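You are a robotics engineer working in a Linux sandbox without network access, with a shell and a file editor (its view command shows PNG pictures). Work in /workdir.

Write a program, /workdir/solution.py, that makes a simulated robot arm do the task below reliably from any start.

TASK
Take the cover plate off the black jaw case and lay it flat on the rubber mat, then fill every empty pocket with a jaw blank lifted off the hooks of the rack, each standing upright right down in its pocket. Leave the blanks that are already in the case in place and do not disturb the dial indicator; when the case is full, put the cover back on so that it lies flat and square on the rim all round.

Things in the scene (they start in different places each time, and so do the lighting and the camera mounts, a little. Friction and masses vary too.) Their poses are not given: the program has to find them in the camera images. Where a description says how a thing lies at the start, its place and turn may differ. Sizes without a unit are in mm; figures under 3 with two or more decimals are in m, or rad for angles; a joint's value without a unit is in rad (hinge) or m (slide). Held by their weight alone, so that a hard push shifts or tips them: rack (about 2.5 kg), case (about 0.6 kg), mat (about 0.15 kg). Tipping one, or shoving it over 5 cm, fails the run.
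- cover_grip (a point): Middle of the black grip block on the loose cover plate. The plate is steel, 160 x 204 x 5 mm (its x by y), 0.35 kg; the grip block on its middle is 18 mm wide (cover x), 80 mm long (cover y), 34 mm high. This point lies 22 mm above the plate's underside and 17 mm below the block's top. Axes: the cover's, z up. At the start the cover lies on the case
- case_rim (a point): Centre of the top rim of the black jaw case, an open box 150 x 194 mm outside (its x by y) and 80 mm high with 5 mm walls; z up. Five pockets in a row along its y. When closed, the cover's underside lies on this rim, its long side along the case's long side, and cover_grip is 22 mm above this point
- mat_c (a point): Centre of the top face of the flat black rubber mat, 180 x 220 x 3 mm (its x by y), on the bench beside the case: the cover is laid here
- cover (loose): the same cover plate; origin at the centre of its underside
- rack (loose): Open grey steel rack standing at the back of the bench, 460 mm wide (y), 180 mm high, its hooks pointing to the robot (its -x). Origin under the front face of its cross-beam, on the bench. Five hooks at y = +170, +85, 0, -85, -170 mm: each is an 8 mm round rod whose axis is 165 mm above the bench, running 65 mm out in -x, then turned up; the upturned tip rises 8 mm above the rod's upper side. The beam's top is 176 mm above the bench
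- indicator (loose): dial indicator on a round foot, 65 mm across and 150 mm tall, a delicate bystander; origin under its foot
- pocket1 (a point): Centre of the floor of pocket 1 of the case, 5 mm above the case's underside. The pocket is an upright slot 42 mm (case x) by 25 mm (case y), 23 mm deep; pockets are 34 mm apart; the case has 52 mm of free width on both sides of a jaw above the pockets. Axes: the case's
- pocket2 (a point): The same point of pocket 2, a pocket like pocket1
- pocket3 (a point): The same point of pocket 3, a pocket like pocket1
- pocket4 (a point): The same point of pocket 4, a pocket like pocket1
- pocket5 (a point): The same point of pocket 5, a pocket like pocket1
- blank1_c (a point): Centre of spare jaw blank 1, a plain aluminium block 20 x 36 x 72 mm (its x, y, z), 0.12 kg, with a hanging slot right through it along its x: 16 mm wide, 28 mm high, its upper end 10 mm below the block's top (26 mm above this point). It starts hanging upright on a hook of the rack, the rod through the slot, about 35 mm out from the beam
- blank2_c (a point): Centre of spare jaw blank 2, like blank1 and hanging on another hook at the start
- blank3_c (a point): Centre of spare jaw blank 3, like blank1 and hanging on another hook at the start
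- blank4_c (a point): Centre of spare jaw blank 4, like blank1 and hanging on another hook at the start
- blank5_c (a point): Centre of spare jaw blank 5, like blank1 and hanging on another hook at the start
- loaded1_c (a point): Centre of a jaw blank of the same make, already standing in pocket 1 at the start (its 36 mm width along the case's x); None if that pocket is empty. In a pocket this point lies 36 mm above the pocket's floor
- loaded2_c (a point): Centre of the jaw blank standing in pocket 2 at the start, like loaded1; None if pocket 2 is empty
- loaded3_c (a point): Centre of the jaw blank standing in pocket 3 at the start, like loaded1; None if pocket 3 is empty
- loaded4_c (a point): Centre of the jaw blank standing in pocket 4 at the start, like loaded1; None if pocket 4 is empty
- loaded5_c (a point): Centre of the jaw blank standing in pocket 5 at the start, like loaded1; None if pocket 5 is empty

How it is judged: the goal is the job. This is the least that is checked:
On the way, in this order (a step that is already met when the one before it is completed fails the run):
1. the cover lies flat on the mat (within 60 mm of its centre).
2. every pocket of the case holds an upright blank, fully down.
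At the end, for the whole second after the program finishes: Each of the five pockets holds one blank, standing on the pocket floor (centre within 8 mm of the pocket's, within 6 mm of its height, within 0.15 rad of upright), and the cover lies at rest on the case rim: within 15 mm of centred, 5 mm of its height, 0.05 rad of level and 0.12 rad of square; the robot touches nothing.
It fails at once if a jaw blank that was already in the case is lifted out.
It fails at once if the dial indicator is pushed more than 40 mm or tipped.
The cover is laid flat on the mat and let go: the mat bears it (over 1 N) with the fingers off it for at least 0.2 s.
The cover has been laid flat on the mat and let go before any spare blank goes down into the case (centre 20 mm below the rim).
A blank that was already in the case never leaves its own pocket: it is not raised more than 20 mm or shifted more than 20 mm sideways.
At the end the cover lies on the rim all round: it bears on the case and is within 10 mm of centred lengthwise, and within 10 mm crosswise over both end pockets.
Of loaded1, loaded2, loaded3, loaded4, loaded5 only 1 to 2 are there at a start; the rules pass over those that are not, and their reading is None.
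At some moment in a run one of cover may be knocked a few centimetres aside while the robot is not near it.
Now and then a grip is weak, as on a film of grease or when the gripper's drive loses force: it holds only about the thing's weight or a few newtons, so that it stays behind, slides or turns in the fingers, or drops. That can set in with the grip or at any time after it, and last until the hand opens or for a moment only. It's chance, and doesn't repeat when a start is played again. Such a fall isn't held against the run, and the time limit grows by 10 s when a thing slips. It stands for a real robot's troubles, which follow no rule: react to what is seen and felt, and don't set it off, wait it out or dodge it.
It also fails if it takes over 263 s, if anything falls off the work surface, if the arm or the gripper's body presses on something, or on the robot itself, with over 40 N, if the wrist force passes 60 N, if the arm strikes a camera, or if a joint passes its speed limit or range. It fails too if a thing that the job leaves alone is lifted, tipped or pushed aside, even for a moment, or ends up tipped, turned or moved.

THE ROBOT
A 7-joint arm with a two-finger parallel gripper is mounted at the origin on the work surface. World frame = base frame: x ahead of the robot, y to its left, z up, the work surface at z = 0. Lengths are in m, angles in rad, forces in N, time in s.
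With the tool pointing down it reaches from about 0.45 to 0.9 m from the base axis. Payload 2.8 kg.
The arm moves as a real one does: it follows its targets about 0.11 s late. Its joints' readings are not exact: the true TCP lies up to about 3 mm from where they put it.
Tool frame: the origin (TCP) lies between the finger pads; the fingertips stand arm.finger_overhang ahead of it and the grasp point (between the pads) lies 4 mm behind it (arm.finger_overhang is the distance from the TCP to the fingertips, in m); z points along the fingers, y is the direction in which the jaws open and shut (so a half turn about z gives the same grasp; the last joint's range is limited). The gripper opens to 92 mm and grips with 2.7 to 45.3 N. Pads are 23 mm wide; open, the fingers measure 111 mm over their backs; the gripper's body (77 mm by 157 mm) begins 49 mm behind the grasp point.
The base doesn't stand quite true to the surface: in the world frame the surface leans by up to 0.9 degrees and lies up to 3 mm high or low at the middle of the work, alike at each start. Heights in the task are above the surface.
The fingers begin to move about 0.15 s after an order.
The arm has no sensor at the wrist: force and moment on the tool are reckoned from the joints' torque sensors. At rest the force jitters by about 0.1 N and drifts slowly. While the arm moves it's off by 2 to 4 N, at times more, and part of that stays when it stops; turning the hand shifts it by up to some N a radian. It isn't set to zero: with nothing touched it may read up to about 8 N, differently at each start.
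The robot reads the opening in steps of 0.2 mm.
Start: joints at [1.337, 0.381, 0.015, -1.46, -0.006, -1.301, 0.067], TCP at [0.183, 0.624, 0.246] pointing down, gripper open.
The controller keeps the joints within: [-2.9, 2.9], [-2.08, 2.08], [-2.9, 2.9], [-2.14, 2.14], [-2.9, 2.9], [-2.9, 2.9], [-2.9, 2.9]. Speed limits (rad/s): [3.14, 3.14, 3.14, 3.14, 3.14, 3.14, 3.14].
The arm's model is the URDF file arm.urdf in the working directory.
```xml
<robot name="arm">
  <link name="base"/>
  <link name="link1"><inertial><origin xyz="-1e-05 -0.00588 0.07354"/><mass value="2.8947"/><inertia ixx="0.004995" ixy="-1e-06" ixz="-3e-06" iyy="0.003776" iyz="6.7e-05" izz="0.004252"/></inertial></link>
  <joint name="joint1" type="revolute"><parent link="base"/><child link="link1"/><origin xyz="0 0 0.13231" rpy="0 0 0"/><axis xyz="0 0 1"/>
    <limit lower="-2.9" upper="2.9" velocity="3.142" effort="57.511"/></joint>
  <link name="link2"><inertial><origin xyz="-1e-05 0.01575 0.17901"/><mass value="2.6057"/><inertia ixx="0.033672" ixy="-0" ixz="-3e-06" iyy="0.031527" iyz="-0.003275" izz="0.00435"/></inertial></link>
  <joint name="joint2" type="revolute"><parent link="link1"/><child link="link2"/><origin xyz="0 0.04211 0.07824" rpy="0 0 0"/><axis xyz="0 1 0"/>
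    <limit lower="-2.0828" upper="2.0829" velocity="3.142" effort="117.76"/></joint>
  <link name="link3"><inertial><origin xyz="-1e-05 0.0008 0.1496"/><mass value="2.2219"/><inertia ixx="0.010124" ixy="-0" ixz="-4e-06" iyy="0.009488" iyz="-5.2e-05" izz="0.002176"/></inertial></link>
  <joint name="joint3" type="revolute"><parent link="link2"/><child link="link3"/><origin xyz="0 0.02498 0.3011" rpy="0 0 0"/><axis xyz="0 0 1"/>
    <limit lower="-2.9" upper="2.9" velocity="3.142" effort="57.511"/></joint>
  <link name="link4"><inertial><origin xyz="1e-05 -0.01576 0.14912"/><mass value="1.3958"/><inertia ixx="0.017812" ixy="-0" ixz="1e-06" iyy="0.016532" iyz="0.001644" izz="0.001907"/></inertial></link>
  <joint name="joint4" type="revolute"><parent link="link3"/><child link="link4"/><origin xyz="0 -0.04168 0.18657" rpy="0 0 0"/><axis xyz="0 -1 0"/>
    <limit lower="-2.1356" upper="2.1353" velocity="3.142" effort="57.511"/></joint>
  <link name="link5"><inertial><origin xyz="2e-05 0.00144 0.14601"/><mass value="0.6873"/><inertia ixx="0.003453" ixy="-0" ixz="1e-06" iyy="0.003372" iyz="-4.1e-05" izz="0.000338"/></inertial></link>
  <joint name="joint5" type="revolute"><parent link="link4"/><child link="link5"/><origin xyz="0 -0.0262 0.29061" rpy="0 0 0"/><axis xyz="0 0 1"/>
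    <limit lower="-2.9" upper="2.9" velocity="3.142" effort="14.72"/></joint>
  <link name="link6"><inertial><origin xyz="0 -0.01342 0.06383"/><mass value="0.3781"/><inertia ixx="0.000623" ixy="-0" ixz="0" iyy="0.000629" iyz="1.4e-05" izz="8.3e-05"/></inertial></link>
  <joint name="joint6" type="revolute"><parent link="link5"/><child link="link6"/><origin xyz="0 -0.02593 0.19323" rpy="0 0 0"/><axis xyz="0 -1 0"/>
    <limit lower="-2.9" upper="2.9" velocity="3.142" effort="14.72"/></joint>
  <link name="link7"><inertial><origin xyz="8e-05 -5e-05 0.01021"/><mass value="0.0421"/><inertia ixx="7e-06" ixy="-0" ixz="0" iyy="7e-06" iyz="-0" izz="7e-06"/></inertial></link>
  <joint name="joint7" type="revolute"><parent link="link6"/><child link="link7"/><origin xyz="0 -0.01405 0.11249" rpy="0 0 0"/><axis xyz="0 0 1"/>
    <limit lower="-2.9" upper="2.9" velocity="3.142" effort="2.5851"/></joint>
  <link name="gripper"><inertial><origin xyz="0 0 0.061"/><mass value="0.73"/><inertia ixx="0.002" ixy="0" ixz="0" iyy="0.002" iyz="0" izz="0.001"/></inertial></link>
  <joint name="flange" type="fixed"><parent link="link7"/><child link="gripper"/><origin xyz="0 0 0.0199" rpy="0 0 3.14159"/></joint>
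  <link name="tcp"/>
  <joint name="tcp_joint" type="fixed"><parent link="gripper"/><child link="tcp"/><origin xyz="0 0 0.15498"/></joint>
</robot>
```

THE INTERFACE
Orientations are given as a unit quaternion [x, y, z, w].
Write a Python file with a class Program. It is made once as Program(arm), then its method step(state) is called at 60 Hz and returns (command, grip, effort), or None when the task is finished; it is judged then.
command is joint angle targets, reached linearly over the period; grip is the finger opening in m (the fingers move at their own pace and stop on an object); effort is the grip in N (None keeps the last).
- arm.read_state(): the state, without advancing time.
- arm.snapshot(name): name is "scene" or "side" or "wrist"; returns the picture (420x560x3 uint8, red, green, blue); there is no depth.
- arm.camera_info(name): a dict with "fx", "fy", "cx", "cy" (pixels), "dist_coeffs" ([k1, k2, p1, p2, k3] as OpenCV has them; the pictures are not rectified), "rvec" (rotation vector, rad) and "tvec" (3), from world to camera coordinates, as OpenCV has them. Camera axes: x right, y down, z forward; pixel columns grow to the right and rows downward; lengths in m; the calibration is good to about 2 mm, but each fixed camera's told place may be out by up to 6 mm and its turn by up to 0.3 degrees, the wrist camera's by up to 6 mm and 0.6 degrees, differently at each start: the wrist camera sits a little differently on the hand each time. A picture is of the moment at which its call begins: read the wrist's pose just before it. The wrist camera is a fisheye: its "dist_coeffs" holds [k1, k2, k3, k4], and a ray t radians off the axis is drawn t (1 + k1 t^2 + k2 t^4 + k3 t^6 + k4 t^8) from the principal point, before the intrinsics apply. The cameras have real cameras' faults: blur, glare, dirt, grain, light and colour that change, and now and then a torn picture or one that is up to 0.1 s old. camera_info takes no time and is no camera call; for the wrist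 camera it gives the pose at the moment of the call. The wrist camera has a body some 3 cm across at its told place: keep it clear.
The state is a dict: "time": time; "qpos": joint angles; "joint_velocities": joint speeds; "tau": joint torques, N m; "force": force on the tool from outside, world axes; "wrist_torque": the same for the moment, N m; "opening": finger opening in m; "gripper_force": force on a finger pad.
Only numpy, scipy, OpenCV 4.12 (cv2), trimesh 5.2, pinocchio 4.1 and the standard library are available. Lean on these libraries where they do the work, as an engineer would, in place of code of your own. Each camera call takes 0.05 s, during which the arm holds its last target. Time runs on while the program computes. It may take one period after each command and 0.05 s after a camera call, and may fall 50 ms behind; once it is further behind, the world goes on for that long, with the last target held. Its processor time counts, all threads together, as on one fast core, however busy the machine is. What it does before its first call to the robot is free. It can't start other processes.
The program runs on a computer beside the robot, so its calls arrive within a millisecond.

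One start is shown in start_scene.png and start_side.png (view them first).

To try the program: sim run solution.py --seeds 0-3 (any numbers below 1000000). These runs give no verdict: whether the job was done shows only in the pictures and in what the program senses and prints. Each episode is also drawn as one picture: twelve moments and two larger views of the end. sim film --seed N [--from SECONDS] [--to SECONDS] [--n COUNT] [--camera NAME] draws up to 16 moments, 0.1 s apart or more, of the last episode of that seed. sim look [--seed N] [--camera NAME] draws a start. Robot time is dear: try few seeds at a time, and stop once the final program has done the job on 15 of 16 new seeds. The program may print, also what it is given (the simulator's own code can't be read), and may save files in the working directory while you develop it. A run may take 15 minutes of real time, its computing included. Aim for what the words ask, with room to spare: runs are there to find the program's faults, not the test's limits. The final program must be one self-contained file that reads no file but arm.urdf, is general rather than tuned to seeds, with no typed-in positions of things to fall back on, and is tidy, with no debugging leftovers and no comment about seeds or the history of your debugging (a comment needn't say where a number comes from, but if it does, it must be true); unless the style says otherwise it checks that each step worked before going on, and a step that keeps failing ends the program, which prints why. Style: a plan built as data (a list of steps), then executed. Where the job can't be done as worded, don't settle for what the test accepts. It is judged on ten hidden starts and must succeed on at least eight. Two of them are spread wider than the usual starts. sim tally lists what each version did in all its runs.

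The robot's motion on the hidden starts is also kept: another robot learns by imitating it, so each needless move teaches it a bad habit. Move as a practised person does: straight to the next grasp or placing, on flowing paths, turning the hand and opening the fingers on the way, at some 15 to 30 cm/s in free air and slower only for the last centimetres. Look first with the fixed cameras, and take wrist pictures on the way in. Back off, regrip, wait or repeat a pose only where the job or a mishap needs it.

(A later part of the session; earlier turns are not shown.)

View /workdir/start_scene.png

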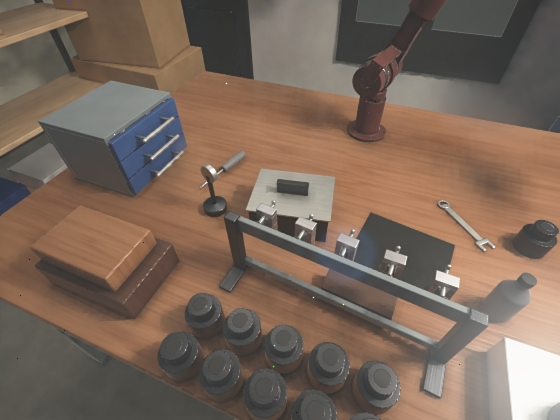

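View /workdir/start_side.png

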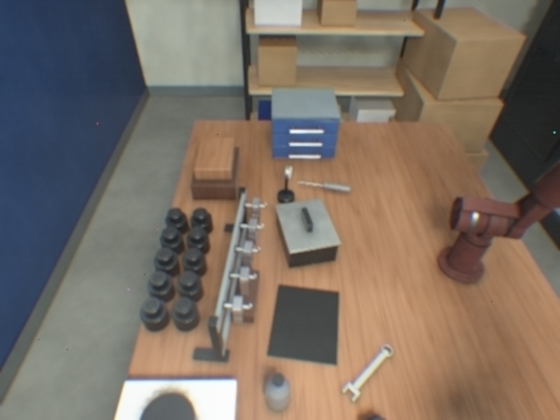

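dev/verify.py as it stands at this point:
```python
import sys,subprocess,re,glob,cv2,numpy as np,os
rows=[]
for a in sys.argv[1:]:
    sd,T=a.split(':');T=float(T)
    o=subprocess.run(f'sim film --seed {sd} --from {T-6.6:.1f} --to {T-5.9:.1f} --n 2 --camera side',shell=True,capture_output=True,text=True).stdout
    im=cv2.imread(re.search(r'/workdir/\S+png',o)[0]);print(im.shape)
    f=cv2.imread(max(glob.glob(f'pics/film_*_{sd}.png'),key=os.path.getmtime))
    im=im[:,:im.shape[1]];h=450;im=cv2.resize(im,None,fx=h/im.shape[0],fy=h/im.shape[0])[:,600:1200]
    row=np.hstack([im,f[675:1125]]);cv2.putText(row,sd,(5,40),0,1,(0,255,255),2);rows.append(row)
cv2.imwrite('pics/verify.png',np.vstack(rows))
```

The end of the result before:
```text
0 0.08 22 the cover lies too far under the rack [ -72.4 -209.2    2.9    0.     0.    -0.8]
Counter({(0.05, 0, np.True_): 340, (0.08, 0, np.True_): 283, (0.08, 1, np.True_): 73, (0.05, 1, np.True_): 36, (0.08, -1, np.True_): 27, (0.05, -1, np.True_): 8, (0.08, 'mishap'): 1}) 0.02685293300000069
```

```bash
cd /workdir && awk 'length>110' solution.py; md5sum solution.py; cat > dev/batch.sh <<'E'
#!/bin/bash
cd /workdir; sim run solution.py --seeds $1 > /tmp/b.txt 2>&1; grep -v -e drawn -e 'printed:' /tmp/b.txt; sim tally | tail -1
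python3 dev/verify.py $(sed -nE 's/^seed ([0-9]+): [^(]*\(([0-9.]+) s.*/\1:\2/p' /tmp/b.txt) >/dev/null
E
chmod +x dev/batch.sh; sed -i "s/--from {T-6.6:.1f} --to {T-5.9:.1f} --n 2 --camera side/--from {T-5.5:.1f} --to {T-4.9:.1f} --n 2 --camera scene/" dev/verify.py; dev/batch.sh 200-203
```

View /workdir/pics/verify.png

```text
b4d736578ee946d4868a71bca7569dd8  solution.py
seed 200: ran (35.07 s, 0.32 s of it while the program computed)
  peaks (forces smoothed over 0.04 s; joint_speed as a share of its limit): {'wrist_N': 9.57, 'joint_speed': 0.65}
    33.8 s: done: the case is full and closed
seed 201: ran (35.25 s, 0.33 s of it while the program computed)
  peaks (forces smoothed over 0.04 s; joint_speed as a share of its limit): {'wrist_N': 9.24, 'joint_speed': 0.68}
    34.0 s: done: the case is full and closed
seed 202: ran (34.94 s, 0.24 s of it while the program computed)
  peaks (forces smoothed over 0.04 s; joint_speed as a share of its limit): {'wrist_N': 12.67, 'joint_speed': 0.67}
    33.6 s: done: the case is full and closed
seed 203: ran (36.4 s, 0.32 s of it while the program computed)
  peaks (forces smoothed over 0.04 s; joint_speed as a share of its limit): {'wrist_N': 8.24, 'joint_speed': 0.72}
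    35.1 s: done: the case is full and closed
4 run
version 16, solution.py as it stands: 4 runs, on seeds 200-203; peak wrist force 13 N, highest fall 0 mm, largest shift of a thing to be left alone 0 mm
```

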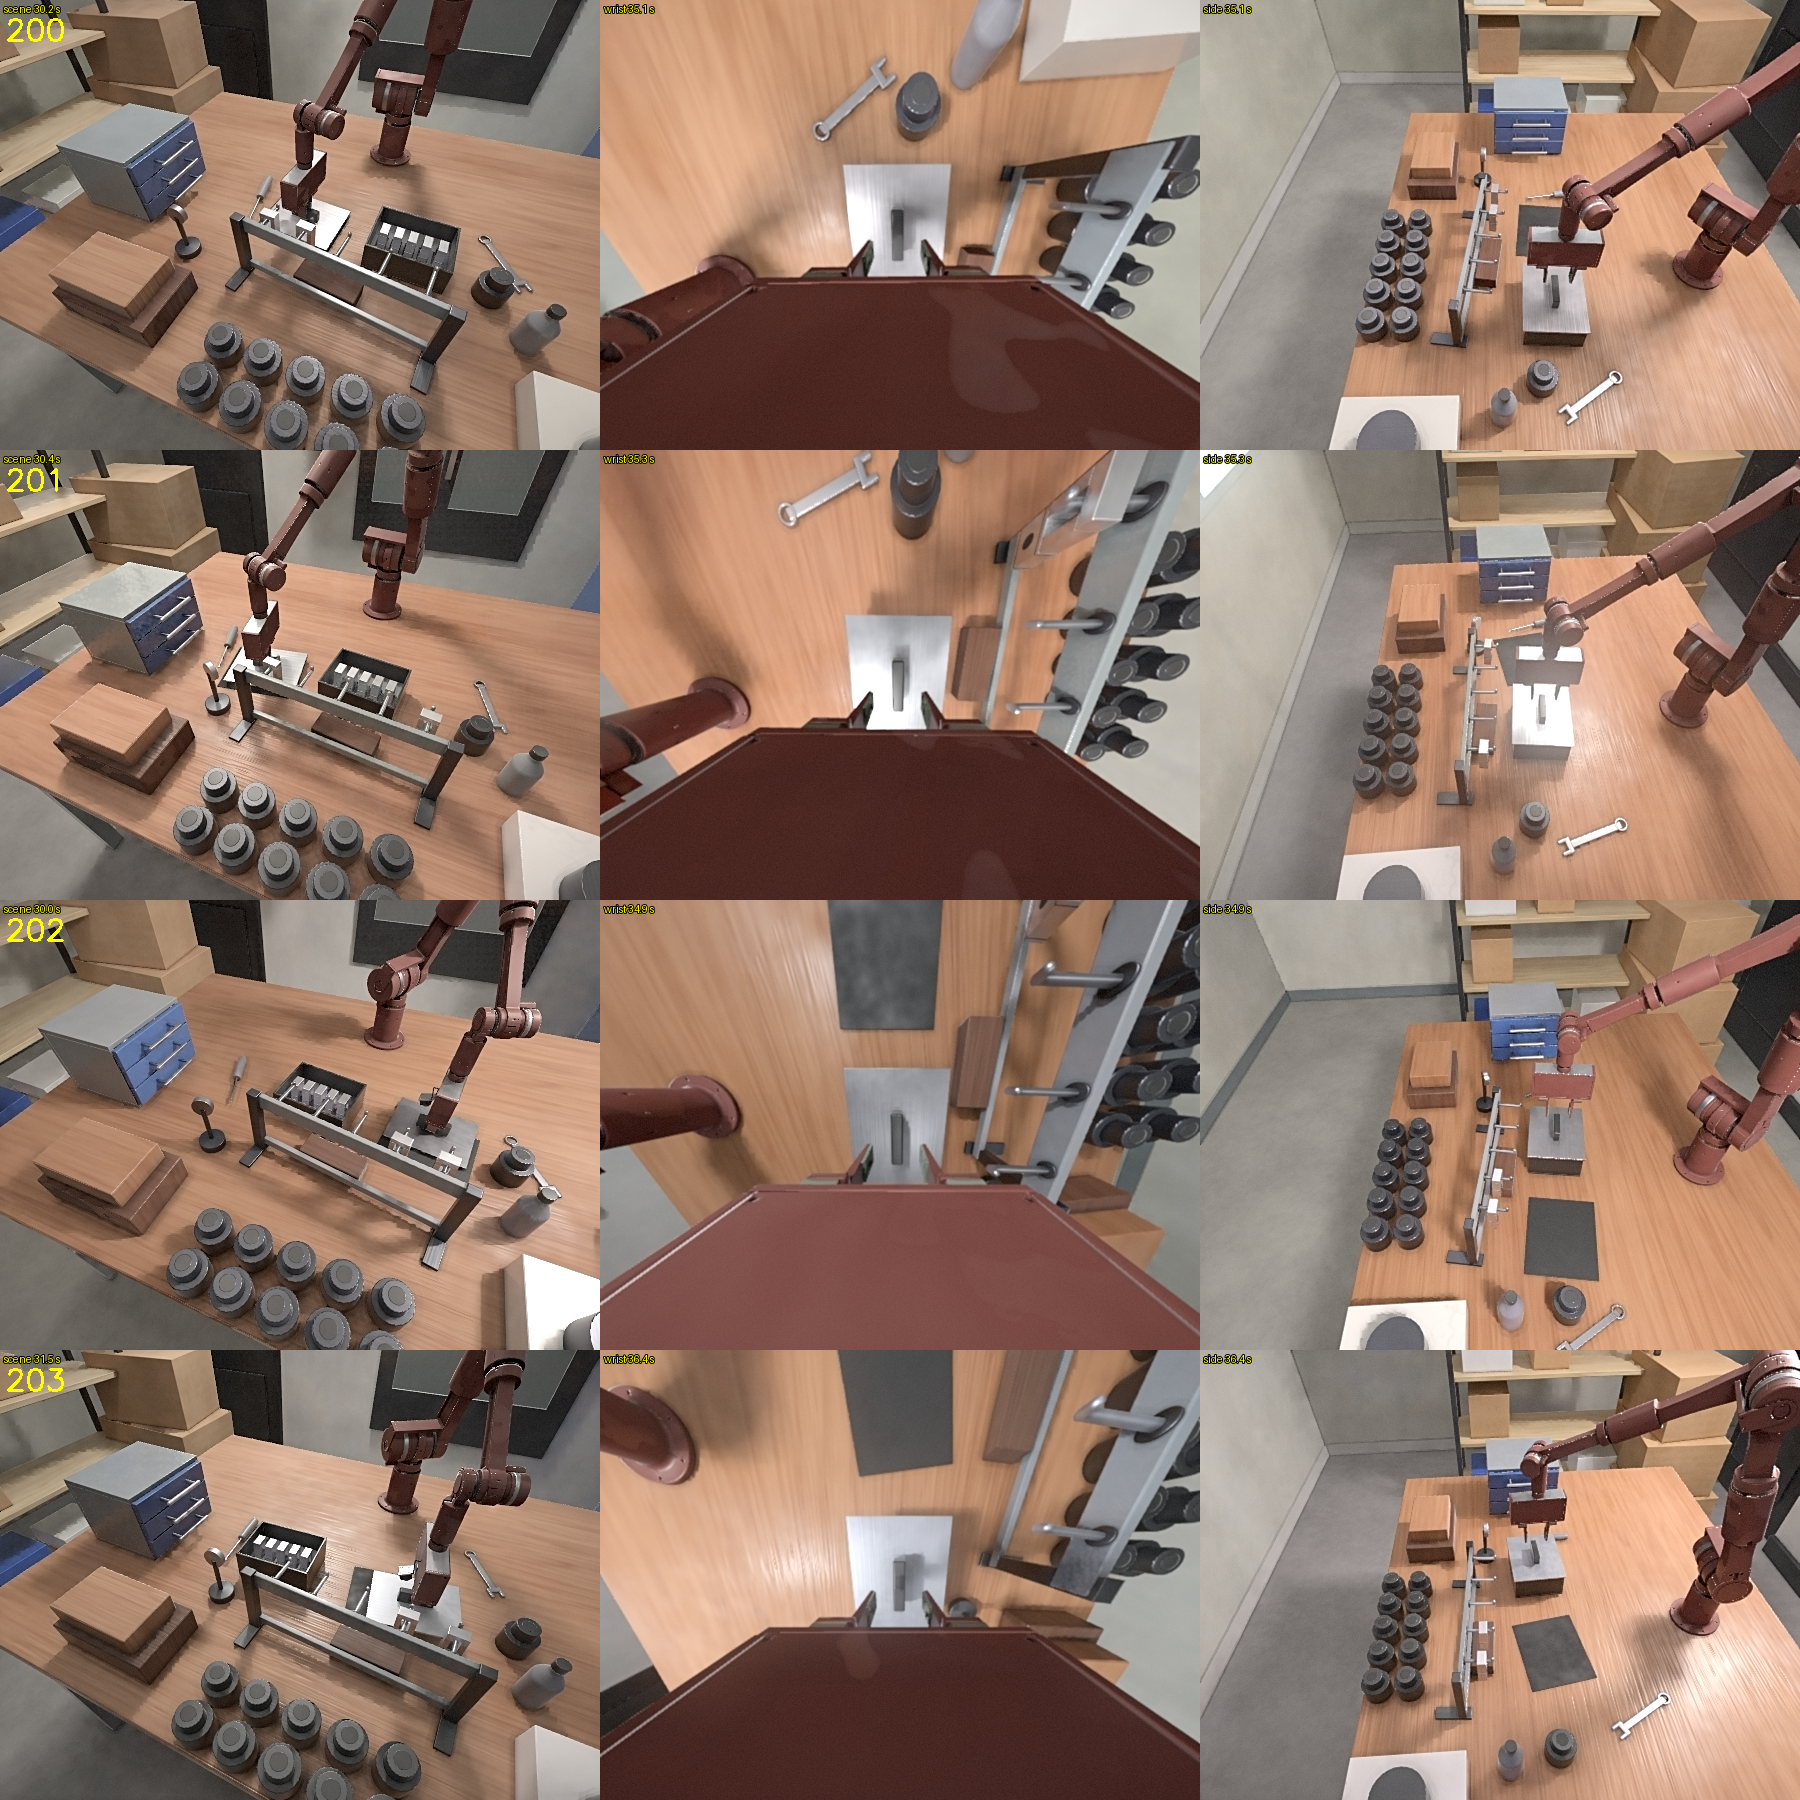

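```bash
cd /workdir && dev/batch.sh 204-207
```

View /workdir/pics/verify.png

```text
seed 204: ran (41.26 s, 0.23 s of it while the program computed)
  peaks (forces smoothed over 0.04 s; joint_speed as a share of its limit): {'wrist_N': 6.02, 'joint_speed': 0.69}
    40.0 s: done: the case is full and closed
seed 205: ran (38.28 s, 0.23 s of it while the program computed)
  peaks (forces smoothed over 0.04 s; joint_speed as a share of its limit): {'wrist_N': 8.57, 'joint_speed': 0.66}
    31.2 s: the grip on the cover is weak, gripping again
    37.0 s: done: the case is full and closed
seed 206: ran (40.28 s, 0.51 s of it while the program computed)
  peaks (forces smoothed over 0.04 s; joint_speed as a share of its limit): {'wrist_N': 9.58, 'joint_speed': 0.69}
    22.4 s: the grip on the blank is weak, gripping again
    31.3 s: the grip on the cover is weak, gripping again
    31.4 s: trying to put the cover back on the case, the thing slipped out of the fingers
    39.0 s: done: the case is full and closed
seed 207: ran (41.27 s, 0.18 s of it while the program computed)
  peaks (forces smoothed over 0.04 s; joint_speed as a share of its limit): {'wrist_N': 8.84, 'joint_speed': 0.7}
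    40.0 s: done: the case is full and closed
4 run
version 16, solution.py as it stands: 8 runs, on seeds 200-207; peak wrist force 13 N, highest fall 0 mm, largest shift of a thing to be left alone 0 mm
```

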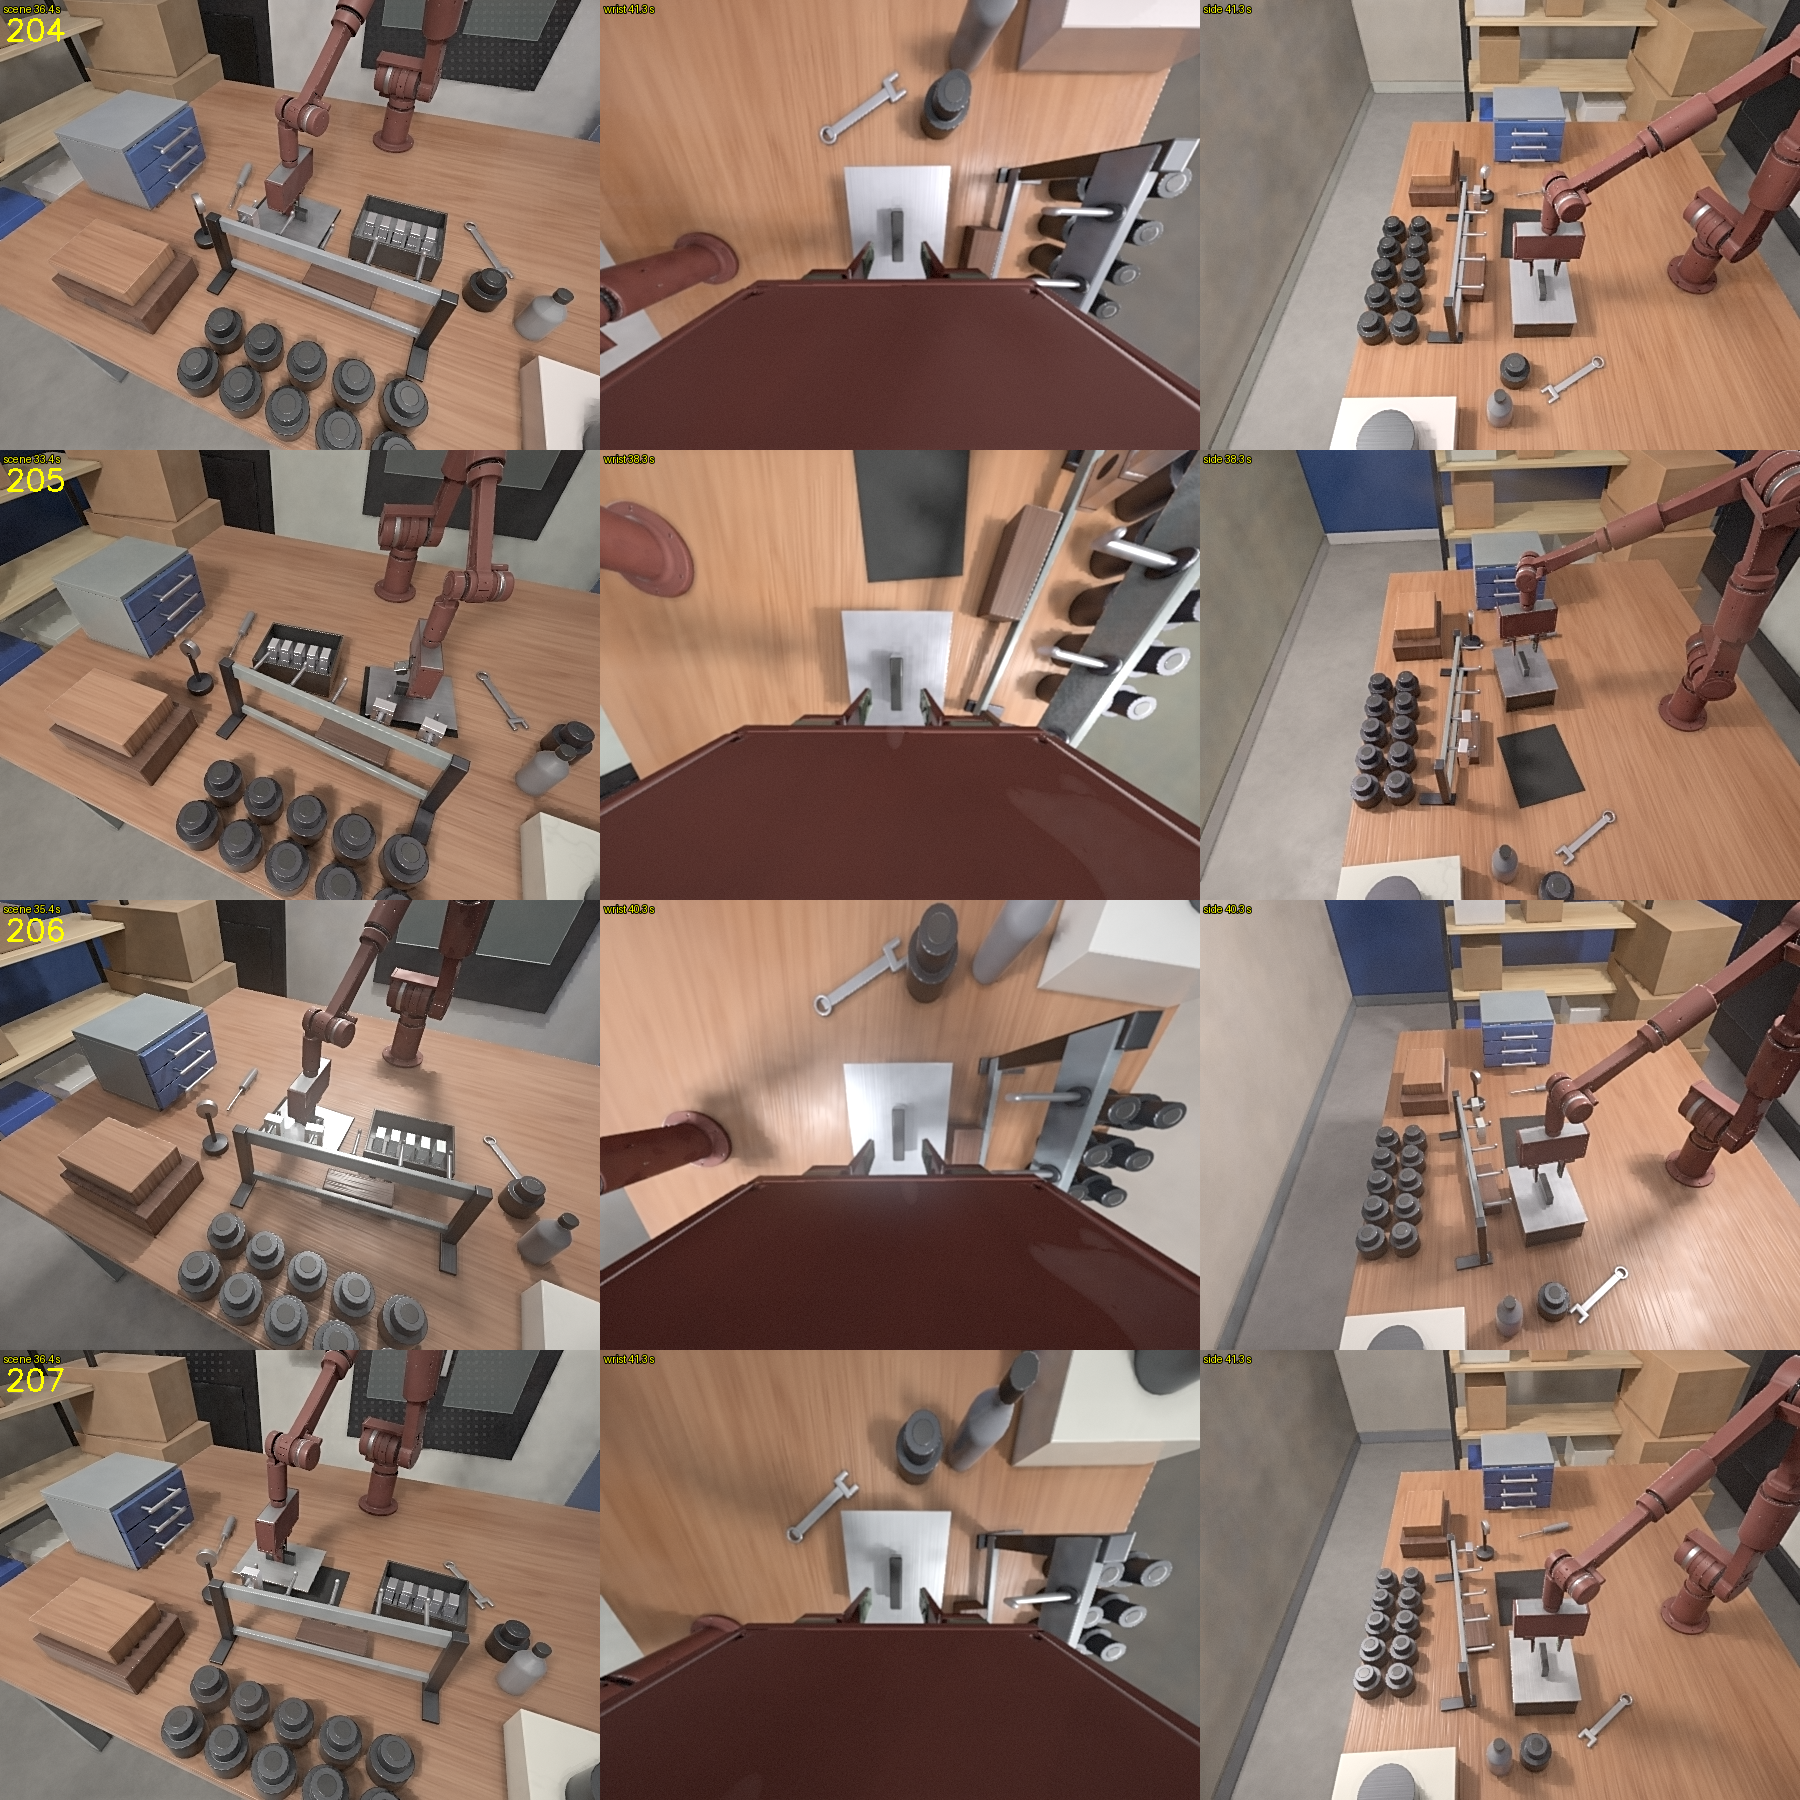

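```bash
cd /workdir && dev/batch.sh 208-211
```

View /workdir/pics/verify.png

```text
seed 208: ran (34.69 s, 0.31 s of it while the program computed)
  peaks (forces smoothed over 0.04 s; joint_speed as a share of its limit): {'wrist_N': 7.85, 'joint_speed': 0.66}
    33.4 s: done: the case is full and closed
seed 209: ran (41.62 s, 0.32 s of it while the program computed)
  peaks (forces smoothed over 0.04 s; joint_speed as a share of its limit): {'wrist_N': 10.65, 'joint_speed': 0.62}
    40.3 s: done: the case is full and closed
seed 210: ran (40.75 s, 0.37 s of it while the program computed)
  peaks (forces smoothed over 0.04 s; joint_speed as a share of its limit): {'wrist_N': 7.43, 'joint_speed': 0.68}
    39.5 s: done: the case is full and closed
seed 211: ran (34.7 s, 0.33 s of it while the program computed)
  peaks (forces smoothed over 0.04 s; joint_speed as a share of its limit): {'wrist_N': 5.63, 'joint_speed': 0.71}
    33.4 s: done: the case is full and closed
4 run
version 16, solution.py as it stands: 12 runs, on seeds 200-211; peak wrist force 13 N, highest fall 0 mm, largest shift of a thing to be left alone 0 mm
```

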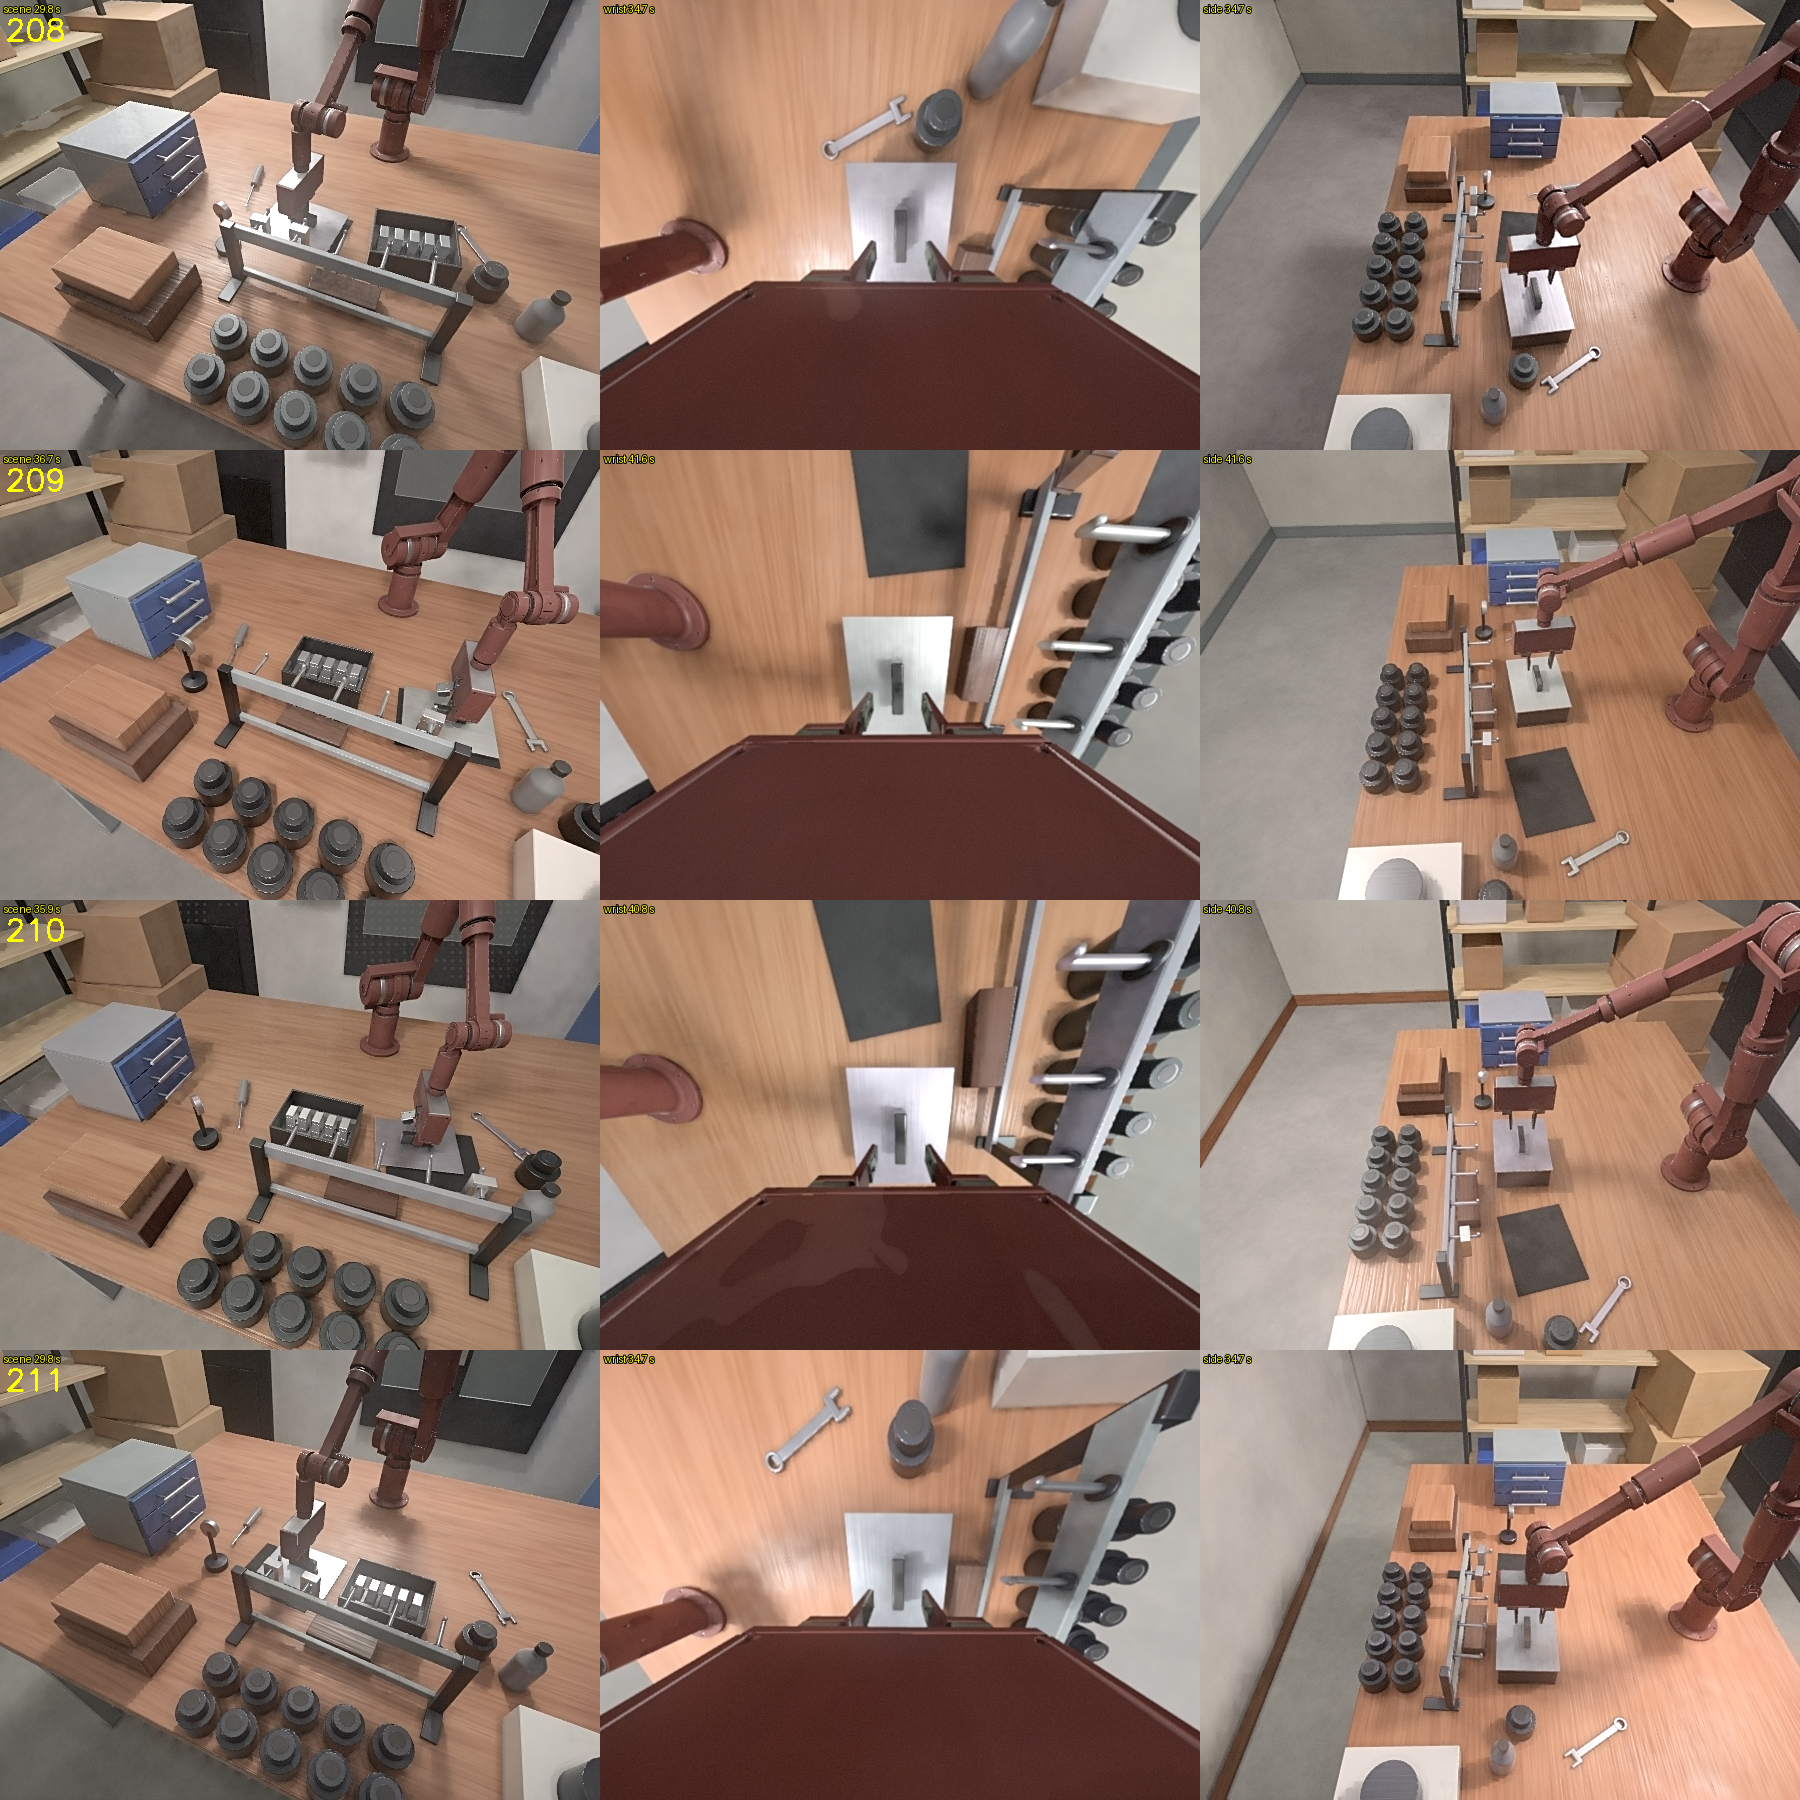

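```bash
cd /workdir && dev/batch.sh 212-215; md5sum solution.py; wc -l solution.py; grep -niE 'seed|debug|todo|open\(' solution.py
```

View /workdir/pics/verify.png

```text
seed 212: ran (41.24 s, 0.38 s of it while the program computed)
  peaks (forces smoothed over 0.04 s; joint_speed as a share of its limit): {'wrist_N': 9.6, 'joint_speed': 0.68}
    39.9 s: done: the case is full and closed
seed 213: ran (33.73 s, 0.22 s of it while the program computed)
  peaks (forces smoothed over 0.04 s; joint_speed as a share of its limit): {'wrist_N': 10.53, 'joint_speed': 0.73}
    32.4 s: done: the case is full and closed
seed 214: ran (36.35 s, 0.38 s of it while the program computed)
  peaks (forces smoothed over 0.04 s; joint_speed as a share of its limit): {'wrist_N': 12.58, 'joint_speed': 0.59}
    4.1 s: the grip on the cover is weak, gripping again
    4.3 s: trying to lay the cover on the mat, the thing slipped out of the fingers
    35.0 s: done: the case is full and closed
seed 215: ran (35.56 s, 0.41 s of it while the program computed)
  peaks (forces smoothed over 0.04 s; joint_speed as a share of its limit): {'wrist_N': 8.05, 'joint_speed': 0.61}
    34.3 s: done: the case is full and closed
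4 run
version 16, solution.py as it stands: 16 runs, on seeds 200-215; peak wrist force 13 N, highest fall 0 mm, largest shift of a thing to be left alone 0 mm
b4d736578ee946d4868a71bca7569dd8  solution.py
1236 solution.py
614:    def open(self, opening):
711:            yield from robot.open(max(robot.opening, POCKET_OPENING))
871:        yield from self.robot.open(opening)
```

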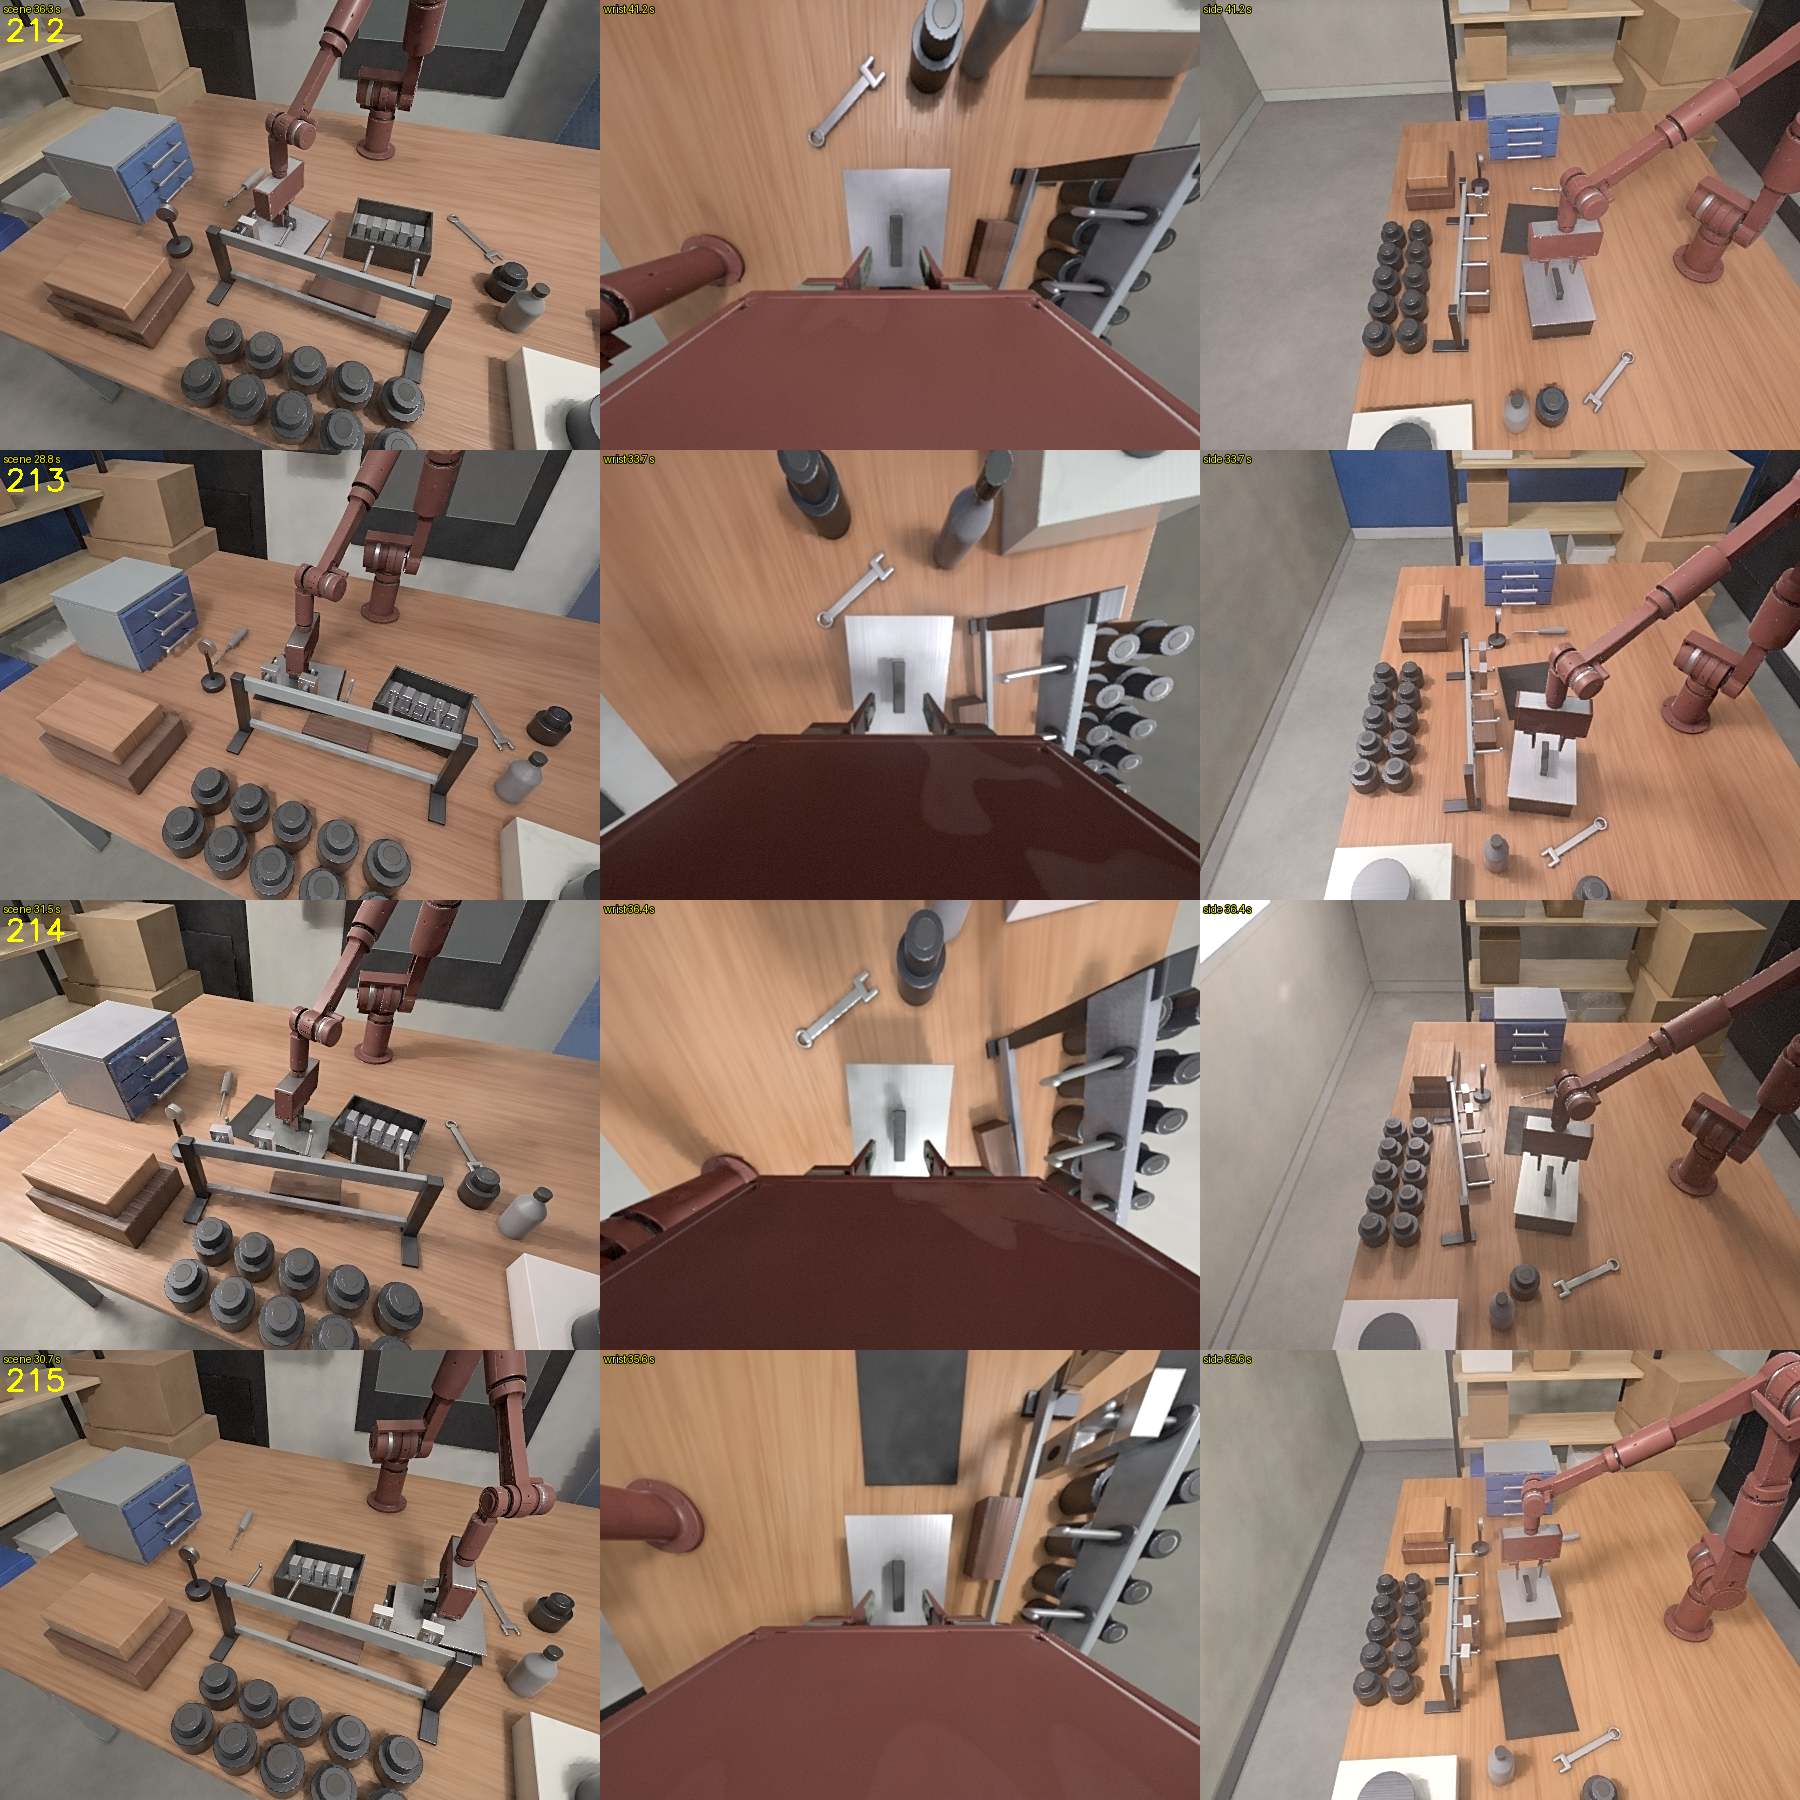

